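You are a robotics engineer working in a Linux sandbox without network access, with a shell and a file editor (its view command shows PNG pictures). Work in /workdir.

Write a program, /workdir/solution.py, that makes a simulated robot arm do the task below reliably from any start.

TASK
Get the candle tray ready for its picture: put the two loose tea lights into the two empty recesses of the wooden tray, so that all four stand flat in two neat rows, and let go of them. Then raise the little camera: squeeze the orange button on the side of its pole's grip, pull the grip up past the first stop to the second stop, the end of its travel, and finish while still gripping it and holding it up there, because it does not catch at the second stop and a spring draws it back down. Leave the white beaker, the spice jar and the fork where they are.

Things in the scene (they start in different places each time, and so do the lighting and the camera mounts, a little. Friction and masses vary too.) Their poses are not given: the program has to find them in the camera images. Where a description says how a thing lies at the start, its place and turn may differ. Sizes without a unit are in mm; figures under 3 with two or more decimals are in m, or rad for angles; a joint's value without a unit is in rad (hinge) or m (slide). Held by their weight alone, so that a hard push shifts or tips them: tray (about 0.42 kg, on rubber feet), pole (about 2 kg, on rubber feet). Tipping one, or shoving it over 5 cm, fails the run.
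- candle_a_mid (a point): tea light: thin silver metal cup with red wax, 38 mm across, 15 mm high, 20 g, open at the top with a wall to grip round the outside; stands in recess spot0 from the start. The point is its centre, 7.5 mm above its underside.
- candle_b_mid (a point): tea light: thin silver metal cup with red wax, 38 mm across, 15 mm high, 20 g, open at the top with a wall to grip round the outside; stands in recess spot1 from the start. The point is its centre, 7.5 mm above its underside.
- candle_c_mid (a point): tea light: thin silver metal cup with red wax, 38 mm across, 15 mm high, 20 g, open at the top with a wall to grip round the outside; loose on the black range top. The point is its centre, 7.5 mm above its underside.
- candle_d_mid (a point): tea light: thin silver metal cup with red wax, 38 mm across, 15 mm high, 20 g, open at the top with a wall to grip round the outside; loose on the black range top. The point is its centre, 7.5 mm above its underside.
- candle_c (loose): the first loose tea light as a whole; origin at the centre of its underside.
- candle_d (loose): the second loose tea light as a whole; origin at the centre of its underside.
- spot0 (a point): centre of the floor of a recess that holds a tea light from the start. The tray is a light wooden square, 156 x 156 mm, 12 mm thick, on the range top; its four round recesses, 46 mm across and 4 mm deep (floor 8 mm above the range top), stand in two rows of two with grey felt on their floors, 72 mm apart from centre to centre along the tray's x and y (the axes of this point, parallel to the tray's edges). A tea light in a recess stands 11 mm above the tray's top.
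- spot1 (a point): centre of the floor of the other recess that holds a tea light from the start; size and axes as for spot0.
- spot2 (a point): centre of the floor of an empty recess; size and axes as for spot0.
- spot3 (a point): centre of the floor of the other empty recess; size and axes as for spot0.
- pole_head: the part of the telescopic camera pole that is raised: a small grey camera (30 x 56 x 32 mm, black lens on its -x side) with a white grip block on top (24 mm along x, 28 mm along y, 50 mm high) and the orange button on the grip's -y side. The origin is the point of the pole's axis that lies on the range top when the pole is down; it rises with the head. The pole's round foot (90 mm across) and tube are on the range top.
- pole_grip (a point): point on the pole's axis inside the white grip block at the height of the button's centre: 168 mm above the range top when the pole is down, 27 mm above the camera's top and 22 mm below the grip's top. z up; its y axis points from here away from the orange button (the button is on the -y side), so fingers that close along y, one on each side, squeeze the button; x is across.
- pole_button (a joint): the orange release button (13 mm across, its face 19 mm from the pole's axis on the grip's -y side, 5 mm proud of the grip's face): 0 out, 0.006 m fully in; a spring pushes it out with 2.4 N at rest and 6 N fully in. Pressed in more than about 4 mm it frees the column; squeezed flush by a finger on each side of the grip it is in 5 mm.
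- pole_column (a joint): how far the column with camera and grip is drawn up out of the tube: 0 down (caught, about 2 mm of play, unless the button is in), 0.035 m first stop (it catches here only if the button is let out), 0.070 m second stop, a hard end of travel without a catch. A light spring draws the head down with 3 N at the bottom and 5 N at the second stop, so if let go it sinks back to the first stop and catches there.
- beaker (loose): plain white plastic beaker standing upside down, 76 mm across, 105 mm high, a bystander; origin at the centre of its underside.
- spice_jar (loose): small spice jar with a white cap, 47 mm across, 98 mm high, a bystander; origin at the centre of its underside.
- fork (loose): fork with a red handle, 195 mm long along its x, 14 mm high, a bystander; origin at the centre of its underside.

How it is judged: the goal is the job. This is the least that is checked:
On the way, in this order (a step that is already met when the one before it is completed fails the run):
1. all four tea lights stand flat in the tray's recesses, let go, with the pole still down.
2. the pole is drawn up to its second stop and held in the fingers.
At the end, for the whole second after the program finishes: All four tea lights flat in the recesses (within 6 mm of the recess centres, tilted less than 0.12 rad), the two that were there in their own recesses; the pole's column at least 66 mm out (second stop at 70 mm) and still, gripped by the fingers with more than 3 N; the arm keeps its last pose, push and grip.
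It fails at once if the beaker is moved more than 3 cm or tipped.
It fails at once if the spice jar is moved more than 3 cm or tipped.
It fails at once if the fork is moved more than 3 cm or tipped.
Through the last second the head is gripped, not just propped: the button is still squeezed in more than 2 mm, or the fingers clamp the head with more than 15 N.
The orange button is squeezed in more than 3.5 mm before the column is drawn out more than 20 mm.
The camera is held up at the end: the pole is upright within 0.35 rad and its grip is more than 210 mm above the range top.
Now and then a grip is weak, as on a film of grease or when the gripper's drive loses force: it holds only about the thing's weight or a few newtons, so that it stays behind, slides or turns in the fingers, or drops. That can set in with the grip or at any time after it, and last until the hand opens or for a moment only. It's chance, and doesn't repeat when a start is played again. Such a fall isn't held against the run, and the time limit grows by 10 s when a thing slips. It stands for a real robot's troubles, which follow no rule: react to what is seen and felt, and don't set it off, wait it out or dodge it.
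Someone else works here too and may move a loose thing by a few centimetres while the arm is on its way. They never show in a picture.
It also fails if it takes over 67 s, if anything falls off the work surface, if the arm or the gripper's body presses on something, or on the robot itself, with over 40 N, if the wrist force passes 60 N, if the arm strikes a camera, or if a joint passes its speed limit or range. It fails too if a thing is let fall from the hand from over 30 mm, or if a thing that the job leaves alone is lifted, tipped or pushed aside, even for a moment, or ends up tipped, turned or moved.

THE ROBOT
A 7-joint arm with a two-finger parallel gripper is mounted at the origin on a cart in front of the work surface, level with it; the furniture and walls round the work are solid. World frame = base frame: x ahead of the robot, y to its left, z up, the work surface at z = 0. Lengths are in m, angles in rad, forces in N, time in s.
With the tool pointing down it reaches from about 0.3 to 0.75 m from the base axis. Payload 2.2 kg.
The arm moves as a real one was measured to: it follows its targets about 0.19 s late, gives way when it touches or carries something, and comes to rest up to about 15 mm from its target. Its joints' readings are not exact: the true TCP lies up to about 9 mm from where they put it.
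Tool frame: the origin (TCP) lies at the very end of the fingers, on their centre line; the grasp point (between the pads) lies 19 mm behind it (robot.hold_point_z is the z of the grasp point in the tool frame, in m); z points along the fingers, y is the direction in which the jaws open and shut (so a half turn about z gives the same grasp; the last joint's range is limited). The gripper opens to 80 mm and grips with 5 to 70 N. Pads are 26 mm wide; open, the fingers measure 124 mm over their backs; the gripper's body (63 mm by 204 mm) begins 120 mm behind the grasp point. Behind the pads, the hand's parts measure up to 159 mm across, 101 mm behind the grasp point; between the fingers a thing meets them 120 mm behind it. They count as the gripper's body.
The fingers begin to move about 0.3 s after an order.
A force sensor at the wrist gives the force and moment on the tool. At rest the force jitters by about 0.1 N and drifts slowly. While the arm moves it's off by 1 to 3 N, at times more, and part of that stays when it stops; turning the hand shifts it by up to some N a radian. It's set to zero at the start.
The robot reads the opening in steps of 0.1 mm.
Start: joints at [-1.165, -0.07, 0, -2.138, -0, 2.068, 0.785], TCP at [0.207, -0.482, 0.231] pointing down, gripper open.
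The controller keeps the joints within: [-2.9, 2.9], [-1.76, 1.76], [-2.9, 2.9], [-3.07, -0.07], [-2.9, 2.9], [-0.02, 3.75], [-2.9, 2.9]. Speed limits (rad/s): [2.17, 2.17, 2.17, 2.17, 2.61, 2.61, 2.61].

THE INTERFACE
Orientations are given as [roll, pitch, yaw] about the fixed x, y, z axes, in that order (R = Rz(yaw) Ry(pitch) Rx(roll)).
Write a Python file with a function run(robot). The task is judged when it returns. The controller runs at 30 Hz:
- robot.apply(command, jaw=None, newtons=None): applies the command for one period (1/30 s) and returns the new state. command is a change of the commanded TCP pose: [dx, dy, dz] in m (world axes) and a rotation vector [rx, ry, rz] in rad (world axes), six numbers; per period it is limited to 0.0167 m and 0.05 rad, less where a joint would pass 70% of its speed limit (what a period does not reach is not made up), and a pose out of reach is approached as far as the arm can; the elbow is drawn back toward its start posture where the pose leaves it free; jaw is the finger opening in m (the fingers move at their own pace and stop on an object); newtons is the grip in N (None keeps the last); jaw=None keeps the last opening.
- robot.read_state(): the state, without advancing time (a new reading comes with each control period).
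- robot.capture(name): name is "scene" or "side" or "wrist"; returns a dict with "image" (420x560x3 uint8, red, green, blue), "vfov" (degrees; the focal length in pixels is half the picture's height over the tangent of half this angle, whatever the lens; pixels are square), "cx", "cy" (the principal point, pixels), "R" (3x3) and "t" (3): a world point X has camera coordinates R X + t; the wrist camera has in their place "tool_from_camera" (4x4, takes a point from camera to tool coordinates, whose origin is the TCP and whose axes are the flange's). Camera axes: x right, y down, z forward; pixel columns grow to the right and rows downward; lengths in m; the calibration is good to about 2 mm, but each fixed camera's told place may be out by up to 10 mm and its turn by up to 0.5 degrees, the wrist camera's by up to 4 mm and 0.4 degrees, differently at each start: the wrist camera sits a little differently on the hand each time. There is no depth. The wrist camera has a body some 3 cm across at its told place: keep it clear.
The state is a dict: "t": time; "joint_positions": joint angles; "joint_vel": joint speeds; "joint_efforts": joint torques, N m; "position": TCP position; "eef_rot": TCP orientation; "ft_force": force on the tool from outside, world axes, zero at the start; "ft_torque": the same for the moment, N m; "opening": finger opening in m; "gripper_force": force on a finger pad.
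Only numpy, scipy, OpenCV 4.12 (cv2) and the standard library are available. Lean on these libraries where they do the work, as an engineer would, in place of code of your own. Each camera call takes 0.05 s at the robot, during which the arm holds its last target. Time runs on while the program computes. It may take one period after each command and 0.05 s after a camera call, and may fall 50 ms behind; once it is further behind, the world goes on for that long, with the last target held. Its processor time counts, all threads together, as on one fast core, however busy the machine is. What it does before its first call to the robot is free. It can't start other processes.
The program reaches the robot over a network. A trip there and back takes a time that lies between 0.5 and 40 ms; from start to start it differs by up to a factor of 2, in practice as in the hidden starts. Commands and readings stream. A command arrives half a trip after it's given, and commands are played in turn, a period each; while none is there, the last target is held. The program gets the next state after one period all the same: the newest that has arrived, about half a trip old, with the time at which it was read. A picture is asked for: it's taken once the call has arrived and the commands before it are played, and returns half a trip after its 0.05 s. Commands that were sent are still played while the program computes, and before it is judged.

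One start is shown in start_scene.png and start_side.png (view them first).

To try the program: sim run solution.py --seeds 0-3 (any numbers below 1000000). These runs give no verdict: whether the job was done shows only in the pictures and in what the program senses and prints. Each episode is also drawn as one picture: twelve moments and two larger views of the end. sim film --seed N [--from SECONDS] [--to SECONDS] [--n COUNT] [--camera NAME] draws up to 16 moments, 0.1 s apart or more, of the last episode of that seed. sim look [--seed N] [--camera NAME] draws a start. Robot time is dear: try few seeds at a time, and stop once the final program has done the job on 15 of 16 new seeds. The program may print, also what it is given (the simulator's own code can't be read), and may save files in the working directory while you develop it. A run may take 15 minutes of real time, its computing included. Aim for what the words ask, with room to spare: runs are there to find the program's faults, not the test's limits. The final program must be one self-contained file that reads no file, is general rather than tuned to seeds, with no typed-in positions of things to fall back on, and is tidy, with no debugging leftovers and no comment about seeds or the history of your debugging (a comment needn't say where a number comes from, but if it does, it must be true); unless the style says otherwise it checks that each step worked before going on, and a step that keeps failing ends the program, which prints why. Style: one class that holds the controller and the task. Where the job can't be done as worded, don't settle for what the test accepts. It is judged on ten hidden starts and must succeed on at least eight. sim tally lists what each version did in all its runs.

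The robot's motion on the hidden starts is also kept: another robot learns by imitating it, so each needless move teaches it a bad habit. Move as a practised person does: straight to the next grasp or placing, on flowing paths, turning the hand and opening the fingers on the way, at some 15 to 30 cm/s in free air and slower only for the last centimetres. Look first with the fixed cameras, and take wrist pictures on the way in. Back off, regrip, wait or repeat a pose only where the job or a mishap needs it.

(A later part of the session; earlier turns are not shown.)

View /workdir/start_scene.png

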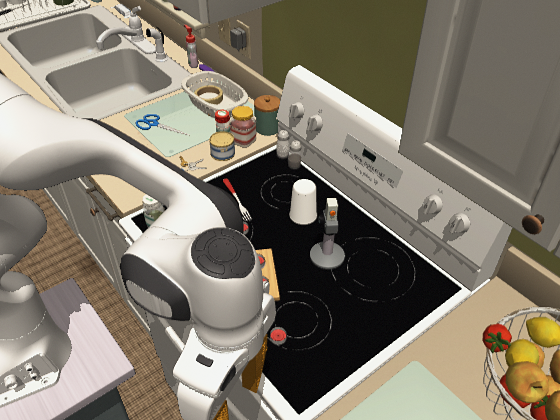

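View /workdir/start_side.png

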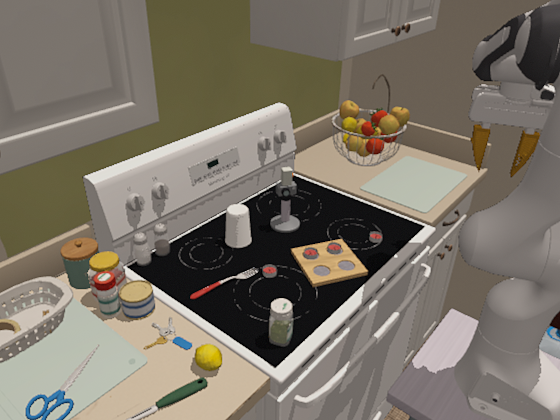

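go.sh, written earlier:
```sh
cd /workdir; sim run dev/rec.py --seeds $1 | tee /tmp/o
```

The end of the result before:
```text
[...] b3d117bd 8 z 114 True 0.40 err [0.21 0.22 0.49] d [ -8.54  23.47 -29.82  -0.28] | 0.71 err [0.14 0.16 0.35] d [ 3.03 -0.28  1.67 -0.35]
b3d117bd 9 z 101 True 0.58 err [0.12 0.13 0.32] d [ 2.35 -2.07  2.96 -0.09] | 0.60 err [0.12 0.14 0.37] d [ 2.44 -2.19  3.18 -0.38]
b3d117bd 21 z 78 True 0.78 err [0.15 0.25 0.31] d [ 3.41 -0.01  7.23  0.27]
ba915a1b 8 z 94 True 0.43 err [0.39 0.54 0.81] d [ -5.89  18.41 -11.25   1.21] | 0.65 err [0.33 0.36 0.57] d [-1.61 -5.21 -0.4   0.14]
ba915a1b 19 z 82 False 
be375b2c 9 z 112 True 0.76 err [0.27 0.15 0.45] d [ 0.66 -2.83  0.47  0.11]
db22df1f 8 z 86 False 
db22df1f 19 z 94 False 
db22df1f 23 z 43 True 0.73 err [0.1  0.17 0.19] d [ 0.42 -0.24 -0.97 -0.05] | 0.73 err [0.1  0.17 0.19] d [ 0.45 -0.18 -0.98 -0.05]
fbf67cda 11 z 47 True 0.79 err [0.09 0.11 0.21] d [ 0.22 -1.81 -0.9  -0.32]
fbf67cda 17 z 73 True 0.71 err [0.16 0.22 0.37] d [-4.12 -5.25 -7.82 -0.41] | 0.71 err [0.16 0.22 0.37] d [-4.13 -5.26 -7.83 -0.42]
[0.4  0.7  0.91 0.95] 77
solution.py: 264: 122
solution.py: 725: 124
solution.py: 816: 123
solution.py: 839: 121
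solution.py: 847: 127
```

```bash
cd /workdir && PYTHONPATH=$PYTHONPATH:dev python3 - <<'E'
import ed
from ed import rep,between,save
between('''    def raise_pole(self):''','''    def grasp_pole''','''    def raise_pole(self):
        for attempt in range(ATTEMPTS):
            if attempt:
                print("Trying again:", trouble)
                self.let_go_of_pole()
            trouble = self.grasp_pole() or self.pull_pole()
            if not trouble:
                return
        raise RuntimeError(f"the pole keeps failing; last time {trouble}")

''')
rep('''        stop_z = self.state["position"][2] + SECOND_STOP - self.pole_lift
''','''        depth = self.head_depth()
        stop_z = self.state["position"][2] + SECOND_STOP - self.pole_lift
''')
rep('''            if held > 0.5:
                return None
''','''            if held > 0.5:
                slid = self.head_depth() - depth
                return None if left + slid < 0.004 else f"the grip slid {slid * 1000:.0f} mm in the fingers"
''')
rep('''        self.pole_lift = max((0.0, FIRST_STOP), key=lambda lift: self.match_pole_head(
            view, self.pole.pose + [0, 0, lift, 0], 0.003, [self.pole.pose[3]])[1])
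''','''        self.pole_lift = max((0.0, FIRST_STOP), key=lambda lift: self.match_pole_head(
            view, self.grid(self.pole.pose + [0, 0, lift, 0], 0.003, 0.003, self.pole.pose[3:]))[1])
''')
rep('''        self.pole.pose[3] = max((self.match_pole_head(view, self.pole.pose, 0.024, np.radians(np.arange(0, 360, 10)))
                                 for view in (scene, side)), key=lambda match: match[1])[0][3]
''','''        heads = self.grid(self.pole.pose, 0.024, 0.003, np.radians(np.arange(0, 360, 10)))
        matches = [self.match_pole_head(view, heads) for view in (scene, side)]
        self.pole.pose[3] = max(matches, key=lambda match: match[1])[0][3]
''')
rep('def match_pole_head(self, view, pose, radius, yaws):','def match_pole_head(self, view, poses):')
rep('return self.best_match(view, self.grid(pose, radius, 0.003, yaws), template)','return self.best_match(view, poses, template)')
rep('self.match_pole_head(view, pose, 0.012 if self.pole.seen else 0.027, pose[3] + yaws)','self.match_pole_head(view, self.grid(pose, 0.012 if self.pole.seen else 0.027, 0.003, pose[3] + yaws))')
rep('''        self.sighted(self.pole, pose - [0, 0, self.pole_lift, 0])
        return True
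''','''        self.sighted(self.pole, pose - [0, 0, self.pole_lift, 0])
        return True

    def head_depth(self):
        """How far below the fingertips a wrist picture shows the origin of the gripped head."""
        view = self.wrist_view()
        tips = np.r_[view.tool[0], self.pole.pose[3]]
        depths = POLE_GRASP_Z + np.arange(-0.008, 0.022, 0.0005)
        return tips[2] - self.match_pole_head(view, tips - np.outer(depths, [0, 0, 1, 0]))[0][2]
''')
save()
E
python3 - <<'E'
s=open('/workdir/dev/rec.py').read()
s=s.replace("class Rec:","import os\nFAULT=eval(open('/workdir/dev/fault.txt').read() or '{}')\nclass Rec:")
s=s.replace("s.T=None\n","s.T=None;s.phase=None;s.count={}\n")
s=s.replace("        st=s.r.apply(c,","""        if s.phase in FAULT:
            t0,dur,j=FAULT[s.phase]
            if t0<=s.T.state['t']-s.since<t0+dur: jaw=j
        st=s.r.apply(c,""")
s=s.replace("t0=T.state['t'];r=f(*a,**k)","""t0=T.state['t']
            if name in('pick','place','grasp_pole','pull_pole','search_for_candles','let_go_of_pole'):
                R.count[name]=R.count.get(name,0)+1;R.phase=name+str(R.count[name]);R.since=t0
            r=f(*a,**k)""")
s=s.replace("let_go_of_pole fit_wax'","let_go_of_pole fit_wax head_depth'")
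open('/workdir/dev/rec.py','w').write(s)
s=open('/workdir/dev/show.py').read().replace("'close_hand',","'close_hand','head_depth',");open('/workdir/dev/show.py','w').write(s)
E
echo "{'place1':(0.7,0.2,0.046),'pull_pole1':(0.65,5,0.040)}" > dev/fault.txt; sh dev/go.sh 40
```

```text
seed 40: ran (36.86 s, 0.38 s of it while the program computed)
  peaks (forces smoothed over 0.04 s; joint_speed as a share of its limit): {'wrist_N': 11.05, 'joint_speed': 0.55}
  printed:
    Trying again: the tea light slipped out of the fingers
    Trying again: the tea light is not flat in its recess
    Trying again: the grip slid in the fingers
    Done: four tea lights in the tray, camera held at the second stop.
    key 3253411a t 35.4833
seed 40 drawn, picture: /workdir/pics/film_52_40.png
1 run
```

```bash
cd /workdir && python3 dev/stat.py; python3 dev/show.py 3253411a | grep -v "fit_wax\|track_pole.*False"
```

View /workdir/pics/film_52_40.png

```text
== seed 40 3253411a T 35.4
 pick   3.7s len 0.47 top 0.23 yaw  -67> -37> -37 seen ++++   stall 0.10 lift-dev  0.0 miss [ 0.2  0.3 -0.1] bias r 0.2 t-0.8 z 0.1 Fz  1.4 z [2.3 3.1] wax [] drift 2 
 place  1.5s len 0.33 top 0.10 yaw  -37> -37> -37 seen ++     stall 0.00 lift-dev  0.2 miss [-0.2 -0.1  2.5] bias r-0.1 t-0.7 z-0.2 Fz  1.6 z [3.  3.3] wax [-7.1] drift 3 the tea light slipped out of the fingers
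 pick   3.1s len 0.19 top 0.13 yaw  -37>   8>  28 seen +-++   stall 0.47 lift-dev  0.0 miss [-1.3  1.4  3.7] bias r-0.3 t 2.4 z-0.3 Fz  7.8 z [-6.7 -5.9] wax [] drift 6 
 place  2.2s len 0.22 top 0.10 yaw   28>  28>  28 seen +++    stall 0.10 lift-dev  4.4 miss [ 0.8 -1.2  0.5] bias r-0.9 t 1.6 z 0.3 Fz  0.8 z [3.3 4.2] wax [-17.6 -21.1] drift 0 
 pick   0.5s len 0.00 top 0.02 yaw   28>  28>  28 seen +      stall 0.17 lift-dev  0.0 miss [0.7 0.1 0.5] bias r-0.5 t 1.1 z 0.3 Fz  0.3 z [12.6] wax [7.1] drift 0 
 place  0.3s len 0.00 top 0.02 yaw   28>  28>  28 seen +      stall 0.03 lift-dev  0.0 miss [-1.5 -0.6  0.1] bias r-0.3 t 1.2 z 0.2 Fz  0.5 z [4.5] wax [-11.7] drift 0 
      seated off 2.8 mm
 pick   3.9s len 0.41 top 0.12 yaw   28> 163> 163 seen ++++   stall 0.07 lift-dev  1.5 miss [ 0.3 -0.  -0.1] bias r-0.1 t 0.8 z 0.2 Fz  0.7 z [1.6 2.1] wax [16.6] drift 2 
 place  2.8s len 0.34 top 0.10 yaw  163> 143> 143 seen -+++   stall 0.07 lift-dev  0.5 miss [0.5 0.9 0.3] bias r 0.0 t 1.1 z 0.3 Fz  0.3 z [3.1 4.1] wax [6.1 4.4] drift 4 
      seated off 1.3 mm
 pole   4.8s len 0.48 top 0.24 yaw  143> -40> -58 seen -+++   stall 0.07 lift-dev  1.4 miss [ 0.8 -0.5  0.2] bias r-0.2 t 1.6 z 0.4 Fz  0.8 z [3.  4.9] wax [] drift 3 
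      pull 1.0s width 26.1 rise 56.0 slide 8.1 end 8.7 max 10.6 Fxy [ 2.  -0.8] [-0.1 -0.2] the grip slid in the fingers
 pole   0.7s len 0.02 top 0.21 yaw  -58> -58> -58 seen +      stall 0.07 lift-dev  0.0 miss [ 0.3 -0.6  0.9] bias r 0.4 t 1.3 z-0.1 Fz  0.4 z [3.1] wax [] drift 0 
      pull 2.4s width 26.1 rise 40.2 slide nan end 8.7 max 9.8 Fxy [ 2.8 -1.4] [ 1.2 -0. ] 
 0.00- 0.00 pic 2 survey        [ 206.9 -481.5  229.8] None 
 0.00- 0.00 pic 2 plan_path     [ 206.9 -481.5  229.8] len 0.47 top 0.23 end [ 498.3 -265.7    5.5  -36.8] 
 1.93- 1.93 pic 3 track_tray    [ 425.  -317.2  154.2] False 
 1.93- 1.93 pic 3 track_candle  [ 425.  -317.2  154.2] True [ 502.9 -265.2   -0.     0. ]
 2.38- 2.38 pic 4 track_tray    [ 488.7 -275.3   98.6] False 
 2.38- 2.38 pic 4 track_candle  [ 488.7 -275.3   98.6] True [ 503.4 -264.2    2.5    0. ]
 2.62- 2.62 pic 5 track_tray    [ 499.3 -263.7   65.6] False 
 2.62- 2.62 pic 5 track_candle  [ 499.3 -263.7   65.6] True [ 502.2 -264.1    2.3    0. ]
 3.07- 3.07 pic 6 track_tray    [ 503.2 -264.4   36.9] False 
 3.07- 3.07 pic 6 track_candle  [ 503.2 -264.4   36.9] True [ 501.8 -263.2    3.1    0. ]
 0.00- 3.73 pic 6 approach      [ 502.2 -263.    11. ] None 
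 3.73- 4.40 pic 6 close_hand    [ 501.6 -263.4    8.4] 34.471999999999994 
 0.00- 4.40 pic 6 pick          [ 501.6 -263.4    8.4] None 
 4.40- 4.40 pic 6 plan_path     [ 501.6 -263.4    8.4] len 0.33 top 0.10 end [436.8 -60.8  13.3 -36.8] 
 5.28- 5.28 pic 7 held_candle   [ 484.8 -198.9   92.5] [-1.  -0.1  5.3] 
 5.28- 5.28 pic 7 track_tray    [ 484.8 -198.9   92.5] True [484.4 -71.9   3.   30.7]
 5.65- 5.65 pic 8 held_candle   [ 453.1 -117.8   97.8] None 
 5.65- 5.65 pic 8 track_tray    [ 453.1 -117.8   97.8] True [486.4 -74.6   3.3  30.9]
 4.40- 5.88 pic 8 approach      [442.5 -81.7  93.5] the tea light slipped out of the fingers 
 4.40- 5.88 pic 8 place         [442.5 -81.7  93.5] the tea light slipped out of the fingers 
 6.30- 6.30 pic 9 track_tray    [436.6 -65.1  68.3] True [486.7 -75.4   4.2  30.7]
 7.12- 7.12 pic12 track_tray    [440.8 -67.3 124.4] True [486.6 -76.3   4.5  30.7]
 5.88- 7.12 pic13 search_for_candles [440.8 -67.3 124.4] None 
 7.12- 7.12 pic13 plan_path     [440.8 -67.3 124.4] len 0.19 top 0.13 end [354.4 -78.6  10.    8.3] 
 7.78- 7.78 pic14 track_candle  [394.6 -72.3 129.6] True [365.4 -85.3  26.5   0. ]
 8.55- 8.55 pic16 track_candle  [365.3 -84.6  86.3] False 
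 8.77- 8.77 pic17 track_candle  [361.6 -86.8  61.6] True [360.  -82.6  -6.7   0. ]
 9.35- 9.35 pic18 track_candle  [360.3 -85.3  24.2] True [360.2 -81.8  -5.9   0. ]
 7.12-10.25 pic18 approach      [361.  -83.2   2.1] None 
10.25-10.92 pic18 close_hand    [362.3 -81.6   4.7] 34.888999999999996 
 7.12-10.92 pic18 pick          [362.3 -81.6   4.7] None 
10.92-10.92 pic18 plan_path     [362.3 -81.6   4.7] len 0.22 top 0.10 end [437.3 -63.7  23.1  28.3] 
11.46-11.46 pic19 held_candle   [359.6 -77.2  46.6] [-3.2 -0.3 10.5] 
11.46-11.46 pic19 track_tray    [359.6 -77.2  46.6] True [487.  -76.2   7.4  30.6]
12.17-12.17 pic20 held_candle   [440.5 -61.2  80.7] [-3.3 -0.5 10.5] 
12.17-12.17 pic20 track_tray    [440.5 -61.2  80.7] True [486.3 -76.9   3.3  30.6]
12.47-12.47 pic21 held_candle   [440.9 -61.2  51.5] [-3.3 -0.3 10.5] 
12.47-12.47 pic21 track_tray    [440.9 -61.2  51.5] True [486.5 -76.1   4.2  30.7]
10.92-13.14 pic21 approach      [439.8 -61.2  25.2] None 
13.14-13.64 pic21 open_hand     [439.4 -61.2  22.3] None 
13.72-13.72 pic22 track_tray    [439.4 -61.2  22.3] True [486.4 -75.3   4.5  30.7]
13.72-13.72 pic22 track_candle  [439.4 -61.2  22.3] True [440.7 -61.7  12.5   0. ]
10.92-13.72 pic22 place         [439.4 -61.2  22.3] the tea light is not flat in its recess 
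14.13-14.13 pic23 track_tray    [439.7 -61.4  22.3] True [486.4 -75.3   4.6  30.7]
14.13-14.13 pic23 track_candle  [439.7 -61.4  22.3] True [440.7 -61.7  12.6   0. ]
13.72-14.13 pic24 search_for_candles [439.7 -61.4  22.3] None 
14.13-14.13 pic24 plan_path     [439.7 -61.4  22.3] len 0.00 top 0.02 end [440.7 -61.7  18.1  28.3] 
14.28-14.28 pic25 track_candle  [439.9 -61.7  22.4] True [440.7 -61.6  12.6   0. ]
14.13-14.65 pic25 approach      [440.9 -61.9  21. ] None 
14.65-15.32 pic25 close_hand    [440.1 -61.8  17.6] 34.471999999999994 
14.13-15.32 pic25 pick          [440.1 -61.8  17.6] None 
15.32-15.32 pic25 plan_path     [440.1 -61.8  17.6] len 0.00 top 0.02 end [437.  -62.8  17.6  28.3] 
15.40-15.40 pic26 held_candle   [440.1 -61.8  17.6] [0.6 0.2 5.1] 
15.40-15.40 pic26 track_tray    [440.1 -61.8  17.6] True [486.4 -75.2   4.5  30.7]
15.32-15.60 pic26 approach      [440.1 -61.8  17.6] None 
15.60-16.10 pic26 open_hand     [438.2 -62.2  17.5] None 
16.18-16.18 pic27 track_tray    [438.2 -62.2  17.5] True [486.5 -75.1   4.4  30.7]
16.18-16.18 pic27 track_candle  [438.2 -62.2  17.5] True [439.8 -61.6  12.4   0. ]
15.32-16.18 pic27 place         [438.2 -62.2  17.5] None 
16.18-16.18 pic27 plan_path     [438.2 -62.2  17.5] len 0.41 top 0.12 end [558.6 171.7  10.1 163.3] 
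17.59-17.59 pic28 track_candle  [459.1  52.  105.9] True [554.2 177.    4.6   0. ]
18.77-18.77 pic29 track_candle  [537.5 162.8 109.6] True [556.7 178.4   3.6   0. ]
19.12-19.12 pic30 track_candle  [553.7 177.4  64. ] True [555.6 178.9   1.6   0. ]
19.50-19.50 pic31 track_candle  [555.7 178.6  36.2] True [554.9 179.2   2.1   0. ]
16.18-20.13 pic31 approach      [554.5 179.6  10.5] None 
20.13-20.80 pic31 close_hand    [554.7 179.4   7.7] 34.611 
16.18-20.80 pic31 pick          [554.7 179.4   7.7] None 
20.80-20.80 pic31 plan_path     [554.7 179.4   7.7] len 0.34 top 0.10 end [499.  -25.8  18.  143.3] 
21.68-21.68 pic32 held_candle   [515.5 126.4  93. ] [ 0.3 -0.2  5.6] 
21.68-21.68 pic32 track_tray    [515.5 126.4  93. ] False 
22.12-22.12 pic33 held_candle   [486.9  31.9  99.9] [ 0.2 -0.1  5.6] 
22.12-22.12 pic33 track_tray    [486.9  31.9  99.9] True [489.3 -78.9   5.7  30. ]
22.53-22.53 pic34 held_candle   [498.4 -21.7  76.9] [ 0.3 -0.1  5.6] 
22.53-22.53 pic34 track_tray    [498.4 -21.7  76.9] True [489.6 -77.4   3.1  30.3]
22.88-22.88 pic35 held_candle   [502.4 -28.9  46.5] [ 0.3 -0.1  5.6] 
22.88-22.88 pic35 track_tray    [502.4 -28.9  46.5] True [488.9 -75.2   4.1  30.3]
20.80-23.55 pic35 approach      [502.  -26.9  20.3] None 
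23.55-24.05 pic35 open_hand     [501.6 -27.   17.4] None 
24.12-24.12 pic36 track_tray    [501.6 -27.   17.4] True [488.6 -74.3   5.3  30.2]
24.12-24.12 pic36 track_candle  [501.6 -27.   17.4] True [500.6 -26.   13.3   0. ]
20.80-24.12 pic36 place         [501.6 -27.   17.4] None 
24.12-24.12 pic36 plan_path     [501.6 -27.   17.4] len 0.48 top 0.24 end [ 630.9 -252.7  154.   -40. ] 
27.34-27.34 pic38 track_pole    [ 582.2 -212.9  241.4] True [ 624.9 -247.3    6.1  123.2]
27.93-27.93 pic39 track_pole    [ 624.6 -247.   216.3] True [ 624.1 -244.7    3.   121.5]
28.33-28.33 pic40 track_pole    [ 623.2 -248.7  184.1] True [ 623.9 -244.3    4.9  121.8]
24.12-28.97 pic40 approach      [ 623.5 -244.2  158.6] None 
28.97-29.77 pic40 close_hand    [ 624.1 -243.5  155.5] 26.131999999999998 
24.12-29.77 pic40 grasp_pole    [ 624.1 -243.5  155.5] None 
29.77-29.84 pic41 head_depth    [ 624.1 -243.5  155.4] 151.0 
29.77-30.81 pic41 pull_pole     [ 623.8 -243.8  211.5] the grip slid in the fingers 
30.81-31.31 pic41 open_hand     [ 620.7 -243.2  214.8] None 
30.81-31.58 pic42 let_go_of_pole [ 624.  -244.4  213.4] None 
31.58-31.58 pic42 plan_path     [ 624.  -244.4  213.4] len 0.02 top 0.21 end [ 623.9 -244.3  190.9  -58.2] 
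31.66-31.66 pic43 track_pole    [ 625.  -244.8  212.4] True [ 623.8 -244.1    3.1  121.5]
31.58-32.33 pic43 approach      [ 623.6 -244.1  191.5] None 
32.33-33.12 pic43 close_hand    [ 623.5 -243.2  185.5] 26.131999999999998 
31.58-33.12 pic43 grasp_pole    [ 623.5 -243.2  185.5] None 
33.12-33.21 pic44 head_depth    [ 623.7 -243.6  183.3] 150.5 
35.41-35.48 pic45 head_depth    [ 623.6 -243.8  225.7] 151.0 
33.12-35.48 pic45 pull_pole     [ 623.6 -243.8  225.7] None 
numpy/_core/fromnumeric.py:3860: RuntimeWarning: Mean of empty slice.
  return _methods._mean(a, axis=axis, dtype=dtype,
numpy/_core/_methods.py:144: RuntimeWarning: invalid value encountered in scalar divide
  ret = ret.dtype.type(ret / rcount)
```

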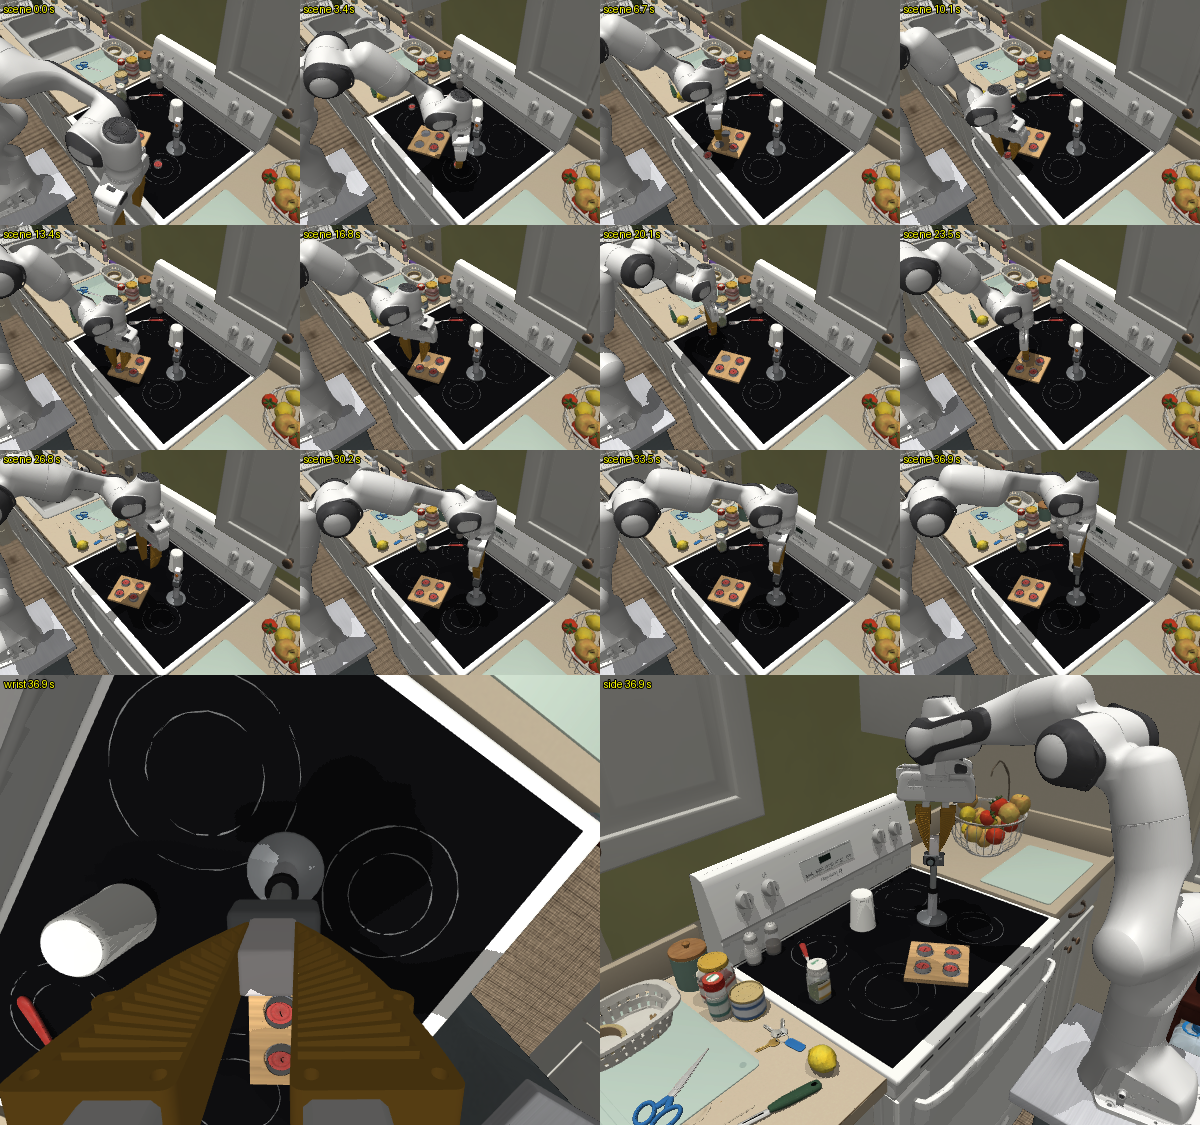

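```bash
cd /workdir && python3 - <<'E'
import pickle,numpy as np
D=pickle.load(open('data/run_3253411a.pkl','rb'))
for l in D['log'][::45]:
    s=l['s'];print('%.1f turn %.2f'%(s['t'],l['ref'][3]-np.arctan2(l['ref'][1],l['ref'][0])),np.round(s['joint_positions'],2))
E
python3 dev/show.py 3253411a 32.3 35.5 3 | cut -c1-75,140-; python3 dev/pics.py 3253411a 9 10 14 16 17 18; cat dev/plan.py
```

View /workdir/pics/w.png

```text
0.6 turn -0.00 [-1.16 -0.07  0.   -2.14 -0.    2.07  0.78]
2.1 turn -0.12 [-0.81  0.11  0.24 -2.19 -0.03  2.29  0.9 ]
3.9 turn -0.16 [-0.64  0.39  0.16 -2.16 -0.11  2.55  1.02]
5.4 turn -0.39 [-0.48  0.03  0.16 -2.4  -0.02  2.43  1.11]
7.4 turn -0.45 [-0.31 -0.17  0.16 -2.55  0.03  2.39  1.25]
9.2 turn 0.72 [-0.15 -0.15 -0.09 -2.81 -0.03  2.67  0.08]
10.8 turn 0.72 [-0.14 -0.02 -0.08 -2.82 -0.    2.81  0.07]
12.5 turn 0.63 [-0.13  0.02 -0.01 -2.58 -0.    2.59  0.15]
14.3 turn 0.63 [-0.13  0.09 -0.01 -2.59 -0.    2.67  0.15]
15.9 turn 0.64 [-0.14  0.1  -0.01 -2.59 -0.    2.69  0.15]
17.5 turn 1.56 [ 0.03 -0.09  0.06 -2.52  0.01  2.44 -0.57]
19.2 turn 2.54 [ 0.2   0.34  0.12 -2.09 -0.05  2.42 -1.71]
20.8 turn 2.54 [ 0.23  0.43  0.08 -2.1  -0.06  2.52 -1.71]
22.4 turn 2.56 [ 0.07  0.06 -0.11 -2.4   0.01  2.46 -1.76]
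24.2 turn 2.55 [ 0.04  0.23 -0.09 -2.39  0.04  2.62 -1.8 ]
25.7 turn 1.12 [-0.07 -0.04 -0.09 -2.25  0.    2.22 -0.55]
27.3 turn -0.33 [-0.21  0.17 -0.14 -1.83  0.02  2.    1.  ]
29.0 turn -0.64 [-0.27  0.43 -0.12 -1.65  0.06  2.08  1.39]
30.6 turn -0.64 [-0.3   0.42 -0.08 -1.59  0.04  1.99  1.41]
32.2 turn -0.65 [-0.33  0.39 -0.06 -1.61  0.02  2.01  1.42]
33.8 turn -0.65 [-0.34  0.4  -0.04 -1.58  0.02  1.98  1.42]
35.3 turn -0.65 [-0.34  0.38 -0.04 -1.55  0.01  1.92  1.42]
32.33 ref [ 623.8 -244.1  189.2  -58.5] pos [ 623.6 -244.1  191.5] miss [ 03] 58.0 0.0
32.42 ref [ 623.8 -244.1  189.2  -58.5] pos [ 623.4 -244.   189.1] miss [ 0 0.1] 58.0 0.0
32.52 ref [ 623.8 -244.1  189.2  -58.5] pos [ 623.4 -243.8  188.3] miss [ 0 ] 58.0 0.0
32.62 ref [ 623.8 -244.1  189.2  -58.5] pos [ 623.5 -243.6  188.3] miss [ 01] 58.0 0.0
32.73 ref [ 623.8 -244.1  189.2  -58.5] pos [ 623.5 -243.6  188.3] miss [ 02] 53.9 0.0
32.83 ref [ 623.8 -244.1  189.2  -58.5] pos [ 623.5 -243.7  188.4] miss [ 01] 44.8 0.0
32.92 ref [ 623.8 -244.1  189.2  -58.5] pos [ 623.4 -243.8  188.4] miss [ 02] 34.9 1.3
33.02 ref [ 623.8 -244.1  189.2  -58.5] pos [ 623.1 -244.1  188. ] miss [ 02] 26.1 40.0
33.12 ref [ 623.8 -244.1  189.2  -58.5] pos [ 623.5 -243.2  185.5] miss [ 08] 26.1 40.0
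33.31 ref [ 623.8 -244.1  193.9  -58.5] pos [ 623.8 -243.5  181.7] miss [ 02] 26.1 40.0
33.41 ref [ 623.8 -244.1  204.9  -58.5] pos [ 623.7 -243.5  181.4] miss [ 05] 26.1 40.0
33.51 ref [ 623.8 -244.1  213.7  -58.5] pos [ 624.2 -243.6  182.3] miss [-03] 26.1 40.0
33.61 ref [ 623.8 -244.1  219.3  -58.5] pos [ 624.1 -243.7  186.1] miss [-05] 26.1 40.0
33.71 ref [ 623.8 -244.1  224.4  -58.5] pos [ 624.1 -243.7  192.5] miss [-09] 26.1 40.0
33.81 ref [ 623.8 -244.1  228.8  -58.5] pos [ 624.  -243.7  199. ] miss [-04] 26.1 40.0
33.91 ref [ 623.8 -244.1  231.3  -58.5] pos [ 623.9 -243.7  204.9] miss [-08] 26.1 40.0
34.01 ref [ 623.8 -244.1  233.1  -58.5] pos [ 623.9 -243.7  209.5] miss [-02] 26.1 40.0
34.11 ref [ 623.8 -244.1  234.9  -58.5] pos [ 624.1 -243.9  212.5] miss [-08] 26.1 40.0
34.21 ref [ 623.8 -244.1  236.7  -58.5] pos [ 624.  -243.8  214.1] miss [-01] 26.1 40.0
34.31 ref [ 623.8 -244.1  238.5  -58.5] pos [ 623.8 -243.7  215.6] miss [-05] 26.1 40.0
34.41 ref [ 623.8 -244.1  240.3  -58.5] pos [ 623.8 -243.7  217.7] miss [-04] 26.1 40.0
34.51 ref [ 623.8 -244.1  242.1  -58.5] pos [ 623.8 -243.8  220. ] miss [-04] 26.1 40.0
34.61 ref [ 623.8 -244.1  243.9  -58.5] pos [ 623.8 -243.8  222. ] miss [-07] 26.1 40.0
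34.71 ref [ 623.8 -244.1  245.7  -58.5] pos [ 623.8 -243.8  223.5] miss [-03] 26.1 40.0
34.81 ref [ 623.8 -244.1  247.5  -58.5] pos [ 623.8 -243.8  224.8] miss [ 07] 26.1 40.0
34.91 ref [ 623.8 -244.1  249.3  -58.5] pos [ 623.7 -243.8  225.7] miss [ 010.6] 26.1 40.0
35.01 ref [ 623.8 -244.1  249.4  -58.5] pos [ 623.7 -243.8  225.7] miss [ 011.1] 26.1 40.0
35.11 ref [ 623.8 -244.1  249.2  -58.5] pos [ 623.7 -243.8  225.7] miss [ 010.9] 26.1 40.0
35.21 ref [ 623.8 -244.1  249.1  -58.5] pos [ 623.6 -243.8  225.7] miss [ 010.6] 26.1 40.0
35.31 ref [ 623.8 -244.1  249.   -58.5] pos [ 623.6 -243.8  225.7] miss [ 010.6] 26.1 40.0
35.41 ref [ 623.8 -244.1  249.   -58.5] pos [ 623.6 -243.8  225.7] miss [ 010.7] 26.1 40.0
from loop import *
import glob,time,cv2,solution as S
from off import Fake
def one(f):
    d=pickle.load(open(f,'rb'));T0=S.CandleTrayTask(Fake(d));T0.survey()
    R=Sim(np.random.default_rng(1));T=S.CandleTrayTask(R);T.things,T.tray,T.pole,T.seated=T0.things,T0.tray,T0.pole,T0.seated
    def wv(): R.adv();R.adv();T.state=R.read_state()
    T.wrist_view=wv;out=[];poses=[];ap=R.apply;traces=[]
    def apply(c,jaw=None,newtons=None): s=ap(c);poses.append(np.r_[s['position'],s['eef_rot'][2],s['joint_positions'][6]]);return s
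    R.apply=apply
    def leg(g,jaw,ign,lowign,**kw):
        y0=T.ref[3];poses.clear();t0=R.t;c=time.process_time();T.plan_path(g,jaw,kw['above'],kw.get('straight',.03),False);c=time.process_time()-c
        T.approach(g,lambda v,goal:goal,jaw,touch=(0,0),**kw);T.pause(.5);P=np.array(poses);traces.append(P)
        tall=T.obstacles(ign);tall=tall[tall[:,2]>.06];low=T.obstacles(lowign);low=low[low[:,2]<.06]
        gt=T.clearance(P[:,:4],jaw,tall);gl=T.clearance(P[:,:4]+[0,0,.007,0],jaw,low)
        out.append('%4.0f° %.1fs z%2.0f T%3.0f/%3.0f L%3.0f/%3.0f'%(np.degrees(g[3]-y0),R.t-t0-.5,P[:,2].max()*100,min(gt.min(),.099)*1e3,min(gt[-1],.099)*1e3,min(gl.min(),.099)*1e3,min(gl[-1],.099)*1e3)+('!q7' if abs(P[:,4]).max()>2.75 else '')+('!cpu' if c>.045 else ''))
    prev=[]
    while T.loose_candles():
        c,r=T.next_job();p=c.pose[:3]+[0,0,.0055];leg(np.r_[p,T.clearest_yaw(p,T.ref[3],[c])],.052,[],[c,T.tray]*0+[c]+prev+([T.tray] if prev else []),above=.13,guard=.025,tolerance=.003)
        T.forget(c);p=T.recess_position(r)+[0,0,.0055];leg(np.r_[p,T.clearest_yaw(p,T.ref[3],[T.tray])],.052,[],[T.tray],above=.09,guard=.012,tolerance=.002,holding=lambda:True)
        T.things.append(c);c.pose[:3]=T.recess_position(r);T.seated[r]=c;prev=[c]
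    p=T.pole.pose[:3]+[0,0,.151];ys=T.reachable_yaws(p,T.pole.pose[3]+np.pi*np.arange(-3,4));leg(np.r_[p,ys[np.argmin(abs(ys-T.ref[3]))]],.06,[T.pole],[T.tray]+prev,above=.11,guard=.055,tolerance=.004,straight=.05)
    P=traces[-1];far=np.linalg.norm(P[:,:2]-p[:2],axis=1)>.012;o=T.obstacles([t for t in T.things if t is not T.pole])
    return f[-6:-4]+' '+' |'.join(out)+' P%3.0f'%(T.clearance(P[far,:4],.06,o).min()*1e3)
if __name__=='__main__':
    from multiprocessing import Pool
    cv2.setNumThreads(0)
    with Pool(4) as p: print('\n'.join(p.map(one,sorted(glob.glob('data/start_*.pkl'))+sorted(glob.glob('data/s2/*.pkl')))))
```

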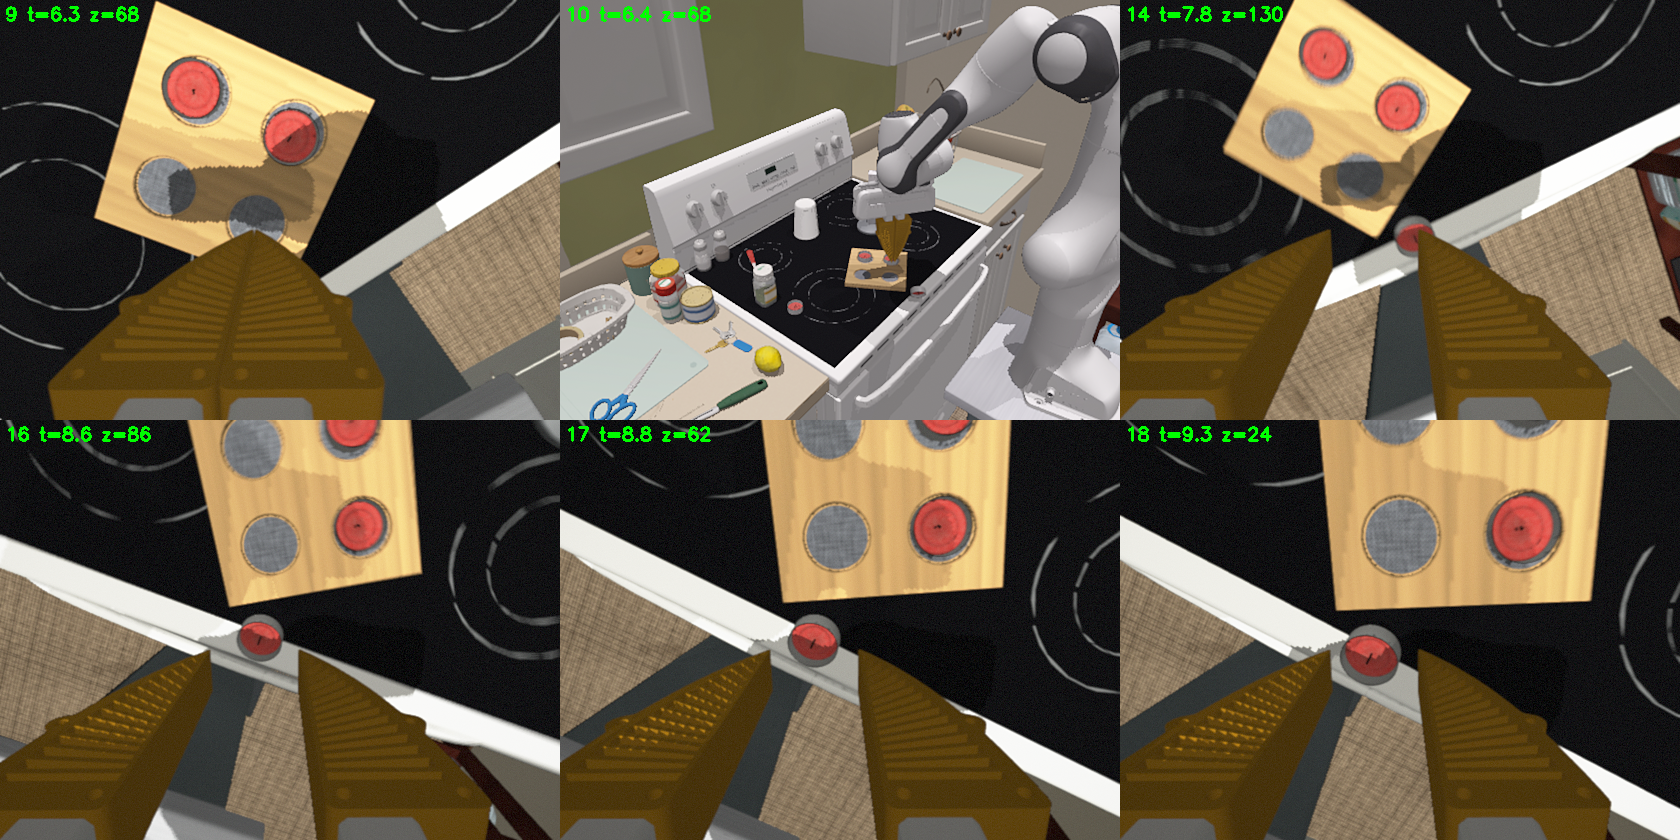

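```bash
cd /workdir && PYTHONPATH=$PYTHONPATH:dev python3 - <<'E'
import ed
from ed import rep,between,save
rep('TURN_RANGE = (-1.8, 2.6) ','TURN_RANGE = (-1.8, 3.2) ')
rep('look, self.jaw, above=0.09,','look, self.jaw, above=0.06,')
rep('max(first[2], 0.08) + up]','max(first[2], min(above, 0.08)) + up]')
rep('''            self.jaw = CANDLE_JAW
            return trouble
        self.open_hand(CANDLE_JAW)
''','''        self.open_hand(CANDLE_JAW)
        if trouble:
            return trouble
''')
rep('''        if trouble:
            if holding():
                raise RuntimeError(f"cannot set the tea light down: {trouble}")
''','''        if trouble and holding():
            raise RuntimeError(f"cannot set the tea light down: {trouble}")
''')
rep('''        hang = np.array([0, 0, self.state["position"][2] - candle.pose[2]])     # its underside in the tool frame
''','''        hang = np.array([0, 0, CANDLE_GRASP_Z - self.miss[2]])      # its underside in the tool frame
''')
rep('''            if sighted and left < 0.0005 and height < 0.003:
''','''            aside = np.linalg.norm(self.state["position"][:2] - goal[:2])
            if sighted and left < 0.0005 and height < 0.003 and aside < 1.5 * tolerance:
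''')
rep('''            level = pose[2] if close else candle.pose[2]
''','''            level = pose[2] if close else candle.pose[2]
            if self.seated_by_hand():
                level = np.clip(level, self.tray.pose[2] - 0.004, self.tray.pose[2] + 0.004)
''') if 0 else None
rep('trouble = self.grasp_pole() or self.pull_pole()','trouble = self.reach_pole() or self.pull_pole()')
rep('''    def grasp_pole(self):
        """Squeeze the grip's button flush. Returns what went wrong, or None."""''','''    def reach_pole(self):
        """Bring the open fingers round the grip, one over its button. Returns what went wrong, or None."""''')
between('''        if trouble:
            return f"no grasp of the pole''','''        ref, speed, held =''','''        return trouble and f"no grasp of the pole: {trouble}"

    def pull_pole(self):
        """Squeeze the button, pull up until the second stop is felt and hold. Returns what went wrong, or None."""
        rest, stop_z = self.force(4)[2], self.ref[2] + SECOND_STOP - self.pole_lift
        width = self.close_hand(POLE_GRIP)
        if not GRIP_FELT[0] < width < GRIP_FELT[1]:
            return f"the button is not flush: the fingers closed to {width * 1000:.1f} mm"
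        depth = self.head_depth()
''')
rep('''        self.ref[2] = self.state["position"][2]
        self.open_hand(POLE_JAW)''','''        self.ref[2] = self.state["position"][2]
        self.open_hand(POLE_JAW)''')
save()
E
sed -i 's/grasp_pole/reach_pole/g' dev/rec.py; sed -i 's/above=.09,guard=.012,tolerance=.002/above=.06,guard=.012,tolerance=.0017/' dev/loop.py dev/plan.py
python3 - <<'E'
s=open('/workdir/dev/stat.py').read()
s=s.replace("a,b=np.searchsorted(T,[e['t0'],e['t']]);b=min(b,len(T)-1);z=","a,b=np.searchsorted(T,[e['t0']+.6,e['t']]);b=min(b,len(T)-1);a=min(a,b);z=").replace("L[a]['s']['opening']","L[min(a+6,b)]['s']['opening']").replace("F[b,:2]-F[a-25,:2],e['r']","F[b,:2]-F[a-25,:2],'depth',np.array([x['r'] for x in ev[:i] if x['name']=='head_depth'][-2:])*1e3,e['r']").replace("F[a-25,","F[a-18,")
open('/workdir/dev/stat.py','w').write(s)
E
export OMP_NUM_THREADS=1 OPENBLAS_NUM_THREADS=1; PYTHONPATH=$PYTHONPATH:dev python3 dev/loop.py solution;  PYTHONPATH=$PYTHONPATH:dev python3 dev/plan.py
```

```text
solution
   insert, max-after, final, z-under, z-final, time, lift-dev, cmd-jerk, fail
   rms [0.67 0.9  0.49 0.29 0.28 2.92 1.48 0.73 0.  ] 
   max [1.67 1.8  1.8  0.52 0.88 4.73 4.52 1.03 0.  ]
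00  -10° 3.2s z23 T 40/ 41 L 48/ 49 |   5° 3.6s z13 T 23/ 55 L 16/ 16 | 105° 3.4s z11 T 34/ 34 L 15/ 73 |  -5° 2.7s z 7 T 33/ 50 L 15/ 16 |  82° 3.4s z26 T 60/ 99 L 11/ 99 P 35
01   65° 4.5s z23 T 72/ 99 L 21/ 21 |   0° 2.6s z 7 T 68/ 68 L 20/ 40 |   0° 2.6s z12 T 36/ 36 L 35/ 42 | -35° 2.7s z 7 T 36/ 47 L 15/ 16 | -23° 3.0s z26 T 55/ 78 L 12/ 99 P 43
02    0° 4.2s z23 T 74/ 99 L 28/ 28 |   5° 2.7s z 7 T 45/ 45 L 25/ 25 |   0° 2.9s z12 T 45/ 99 L 17/ 18 |   0° 3.1s z 7 T 39/ 39 L 16/ 19 |   2° 3.0s z26 T 45/ 94 L 16/ 99 P 39
03  -20° 3.1s z23 T 45/ 46 L 55/ 56 |   5° 3.2s z13 T 38/ 75 L 15/ 16 |   0° 2.7s z12 T 20/ 21 L 15/ 49 | -30° 2.9s z 7 T 21/ 32 L 17/ 18 |  62° 3.0s z26 T 84/ 99 L 15/ 99 P 32
04  140° 4.2s z23 T 32/ 39 L 46/ 47 |   0° 2.9s z 7 T 38/ 67 L 15/ 15 |  65° 2.8s z12 T 37/ 39 L 14/ 39 |  -5° 2.6s z 7 T 39/ 99 L 17/ 18 |  -3° 3.4s z24 T 99/ 99 L 15/ 99 P 31
05    0° 2.9s z23 T 48/ 49 L 74/ 74 |   0° 2.8s z 7 T 46/ 70 L 34/ 36 |  35° 2.9s z12 T 69/ 92 L 11/ 11 |  15° 2.6s z 7 T 88/ 89 L 11/ 18 | -33° 3.0s z24 T 99/ 99 L 15/ 99 P 36
06    0° 3.2s z23 T 79/ 81 L 96/ 98 |   5° 3.6s z 7 T 45/ 86 L 23/ 23 |  15° 2.8s z12 T 39/ 41 L 23/ 99 | -15° 2.8s z 7 T 32/ 80 L 18/ 19 |   2° 3.3s z24 T 80/ 99 L 18/ 99 P 32
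07  -30° 2.9s z23 T 40/ 41 L 50/ 50 |   0° 3.9s z20 T 33/ 69 L 14/ 15 |  25° 2.6s z12 T 59/ 59 L 13/ 26 |   0° 2.7s z 7 T 43/ 43 L 16/ 16 |  22° 3.1s z25 T 43/ 99 L 11/ 99 P 45
08    0° 3.2s z23 T 79/ 80 L 28/ 28 |   0° 2.2s z 7 T 73/ 75 L 24/ 24 |  45° 2.9s z12 T 33/ 34 L 24/ 99 |   0° 2.6s z 7 T 30/ 83 L 16/ 16 | -58° 3.1s z24 T 82/ 99 L 12/ 99 P 34
09    0° 4.2s z23 T 71/ 99 L 55/ 55 |   0° 2.4s z 7 T 69/ 69 L 15/ 16 |   0° 2.6s z12 T 69/ 99 L 15/ 54 |   0° 2.7s z 7 T 39/ 40 L 15/ 15 |  37° 3.1s z25 T 39/ 88 L 11/ 99 P 44
10    0° 3.9s z23 T 94/ 99 L 64/ 69 |   0° 2.4s z 7 T 93/ 94 L 15/ 15 |   0° 2.9s z12 T 93/ 99 L 15/ 19 |   0° 3.1s z 7 T 38/ 38 L 15/ 15 |  17° 3.1s z27 T 43/ 43 L 10/ 99 P 35
11    0° 4.2s z23 T 99/ 99 L 25/ 25 | -20° 2.5s z 7 T 99/ 99 L 17/ 17 |   5° 2.7s z12 T 99/ 99 L 17/ 29 |  -5° 2.7s z 7 T 44/ 44 L 16/ 17 |  17° 3.0s z24 T 44/ 99 L 15/ 99 P 34
12  -35° 3.2s z23 T 49/ 50 L 62/ 64 |   5° 3.2s z 7 T 42/ 82 L 16/ 16 |   5° 2.4s z12 T 81/ 94 L 15/ 89 |   0° 2.2s z 7 T 84/ 84 L 14/ 14 |  42° 3.3s z24 T 84/ 99 L 10/ 99 P 32
13    0° 4.5s z23 T 80/ 99 L 25/ 25 |  30° 2.6s z 7 T 68/ 68 L 25/ 25 |  10° 2.6s z12 T 68/ 99 L 17/ 17 | -10° 2.8s z 7 T 33/ 33 L 16/ 18 |  17° 3.0s z26 T 69/ 74 L 15/ 99 P 33
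14    0° 4.3s z23 T 73/ 99 L 52/ 52 |   0° 2.7s z 7 T 46/ 46 L 16/ 16 |   0° 3.0s z12 T 46/ 91 L 15/ 54 |   0° 3.1s z 7 T 44/ 44 L 16/ 16 |  -3° 3.1s z24 T 44/ 99 L 11/ 99 P 35
15    0° 3.2s z23 T 30/ 31 L 56/ 56 |   5° 2.8s z 7 T 29/ 97 L 23/ 23 |  -8° 3.1s z24 T 74/ 74 L 22/ 99 P 34
16    0° 4.4s z23 T 88/ 99 L 18/ 19 |   0° 2.4s z 7 T 99/ 99 L 17/ 27 |  30° 2.6s z12 T 99/ 99 L  8/  8 |   0° 2.7s z 7 T 94/ 94 L  7/ 16 |   7° 3.0s z24 T 40/ 40 L 11/ 99 P 36
17   35° 3.1s z23 T 41/ 41 L 39/ 40 |   5° 2.4s z 7 T 38/ 51 L 26/ 26 | -15° 3.4s z15 T 16/ 17 L 25/ 99 |   0° 2.9s z 9 T 13/ 99 L 18/ 18 | -18° 3.1s z24 T 99/ 99 L 15/ 99 P 34
18  180° 4.6s z23 T 23/ 24 L 31/ 32 |  10° 2.7s z 7 T 22/ 99 L 25/ 26 |   0° 2.7s z12 T 42/ 42 L 25/ 99 |   0° 2.2s z 7 T 42/ 56 L 18/ 18 |  17° 3.5s z26 T 55/ 99 L 15/ 99 P 48
19  -45° 2.8s z23 T 38/ 39 L 46/ 47 |  15° 3.0s z10 T 27/ 74 L 17/ 18 |  20° 3.1s z12 T 43/ 43 L 17/ 96 |  -5° 2.9s z 7 T 34/ 99 L 17/ 18 |  22° 3.1s z24 T 99/ 99 L 15/ 99 P 34
20    0° 3.9s z23 T 68/ 99 L 52/ 52 |  -5° 2.5s z 7 T 51/ 51 L 15/ 15 | 115° 3.6s z12 T 51/ 99 L 13/ 14 |  10° 2.9s z 7 T 47/ 48 L 13/ 19 |  87° 3.3s z25 T 45/ 86 L 17/ 99 P 41
21    0° 2.9s z23 T 87/ 91 L 94/ 96 |   0° 3.6s z 7 T 30/ 82 L 24/ 29 |   0° 2.5s z12 T 46/ 46 L 28/ 95 |  -5° 2.3s z 7 T 41/ 42 L 17/ 17 |  52° 3.1s z25 T 97/ 99 L 15/ 99 P 42
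22   -5° 3.1s z23 T 40/ 42 L 67/ 68 |   0° 3.2s z 7 T 29/ 70 L 16/ 16 |   0° 2.4s z12 T 43/ 43 L 15/ 63 |  40° 2.6s z 7 T 32/ 32 L 21/ 21 |   2° 3.0s z26 T 70/ 99 L 19/ 99 P 32
23    0° 4.5s z23 T 80/ 99 L 36/ 37 |  10° 2.9s z 7 T 63/ 64 L 15/ 15 | -25° 3.0s z12 T 63/ 99 L 14/ 15 | -20° 3.1s z 7 T 42/ 42 L 15/ 18 |  42° 3.0s z26 T 43/ 90 L 16/ 99 P 41
24  -55° 3.1s z23 T 45/ 47 L 56/ 57 |  15° 2.9s z 7 T 35/ 99 L 16/ 16 |  45° 3.4s z20 T 29/ 31 L 15/ 70 |   0° 3.0s z13 T 28/ 91 L 19/ 19 |  -8° 3.3s z24 T 91/ 99 L 17/ 99 P 34
25  -70° 3.0s z23 T 44/ 44 L 53/ 53 |  20° 2.9s z 9 T 35/ 60 L 16/ 16 | 135° 3.8s z12 T 59/ 88 L 11/ 12 |   0° 2.2s z 7 T 69/ 69 L 12/ 20 | -88° 3.4s z24 T 69/ 99 L 18/ 99 P 34
26  -40° 3.2s z23 T 39/ 39 L 50/ 51 |  10° 2.5s z 7 T 39/ 93 L 16/ 16 |  10° 2.7s z12 T 43/ 43 L 15/ 46 |   0° 2.8s z 7 T 42/ 50 L 15/ 15 |  57° 3.1s z25 T 95/ 99 L 11/ 99 P 45
27   25° 3.2s z23 T 24/ 24 L 46/ 47 |   0° 2.8s z 7 T 24/ 65 L 34/ 34 | 150° 4.1s z12 T 33/ 34 L 34/ 54 |   0° 2.7s z 7 T 32/ 33 L 20/ 21 |  42° 3.2s z24 T 28/ 99 L 19/ 99 P 34
28  170° 4.5s z23 T 26/ 27 L 27/ 28 |   5° 2.4s z 7 T 26/ 99 L 24/ 24 |   0° 2.9s z12 T 99/ 99 L 23/ 55 |   0° 2.5s z 7 T 82/ 83 L 19/ 19 |  42° 3.3s z26 T 83/ 99 L 16/ 99 P 39
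29   15° 3.1s z23 T 18/ 19 L 35/ 35 |   0° 2.9s z10 T 18/ 68 L 23/ 23 | 100° 3.3s z12 T  2/  2 L -4/ -4 |  -5° 2.6s z10 T  1/ 62 L -4/ 17 | -83° 3.3s z25 T 62/ 99 L 15/ 99 P 40
30  -10° 3.1s z23 T 25/ 26 L 51/ 52 |   0° 3.1s z 7 T 26/ 81 L 16/ 16 |   0° 2.5s z12 T 47/ 48 L 15/ 18 |   0° 2.6s z 7 T 43/ 43 L 16/ 16 |   7° 3.1s z24 T 43/ 99 L 11/ 99 P 34
31    0° 4.3s z23 T 62/ 62 L 99/ 99 |  -5° 3.2s z 7 T 61/ 69 L 15/ 15 | -20° 2.6s z12 T 28/ 29 L 14/ 55 |  45° 2.5s z 7 T 28/ 32 L 16/ 17 |  -3° 3.0s z26 T 99/ 99 L 13/ 99 P 30
32  -15° 3.0s z23 T 24/ 24 L 55/ 55 |  10° 2.5s z10 T 24/ 99 L 18/ 18 | -15° 2.8s z12 T 23/ 24 L 17/ 78 |  15° 2.4s z 7 T 24/ 90 L 18/ 18 | -18° 3.3s z24 T 89/ 99 L 16/ 99 P 32
33    0° 4.3s z23 T 87/ 99 L 86/ 86 |  15° 2.6s z 7 T 68/ 68 L 24/ 24 |  60° 2.9s z12 T 68/ 99 L 14/ 15 |  20° 2.8s z 7 T 46/ 47 L 13/ 19 | -88° 3.4s z26 T 69/ 99 L 17/ 99 P 35
34  -65° 3.2s z23 T 36/ 38 L 44/ 46 |  20° 2.8s z 7 T 31/ 37 L 16/ 17 |  30° 3.0s z12 T 37/ 46 L 16/ 99 |   0° 2.6s z 7 T 45/ 76 L 16/ 16 |  22° 3.1s z24 T 75/ 99 L 11/ 99 P 35
35    0° 3.2s z23 T 36/ 37 L 56/ 57 |   0° 2.3s z 7 T 35/ 66 L 16/ 16 |   7° 3.1s z26 T 99/ 99 L 12/ 99 P 35
```

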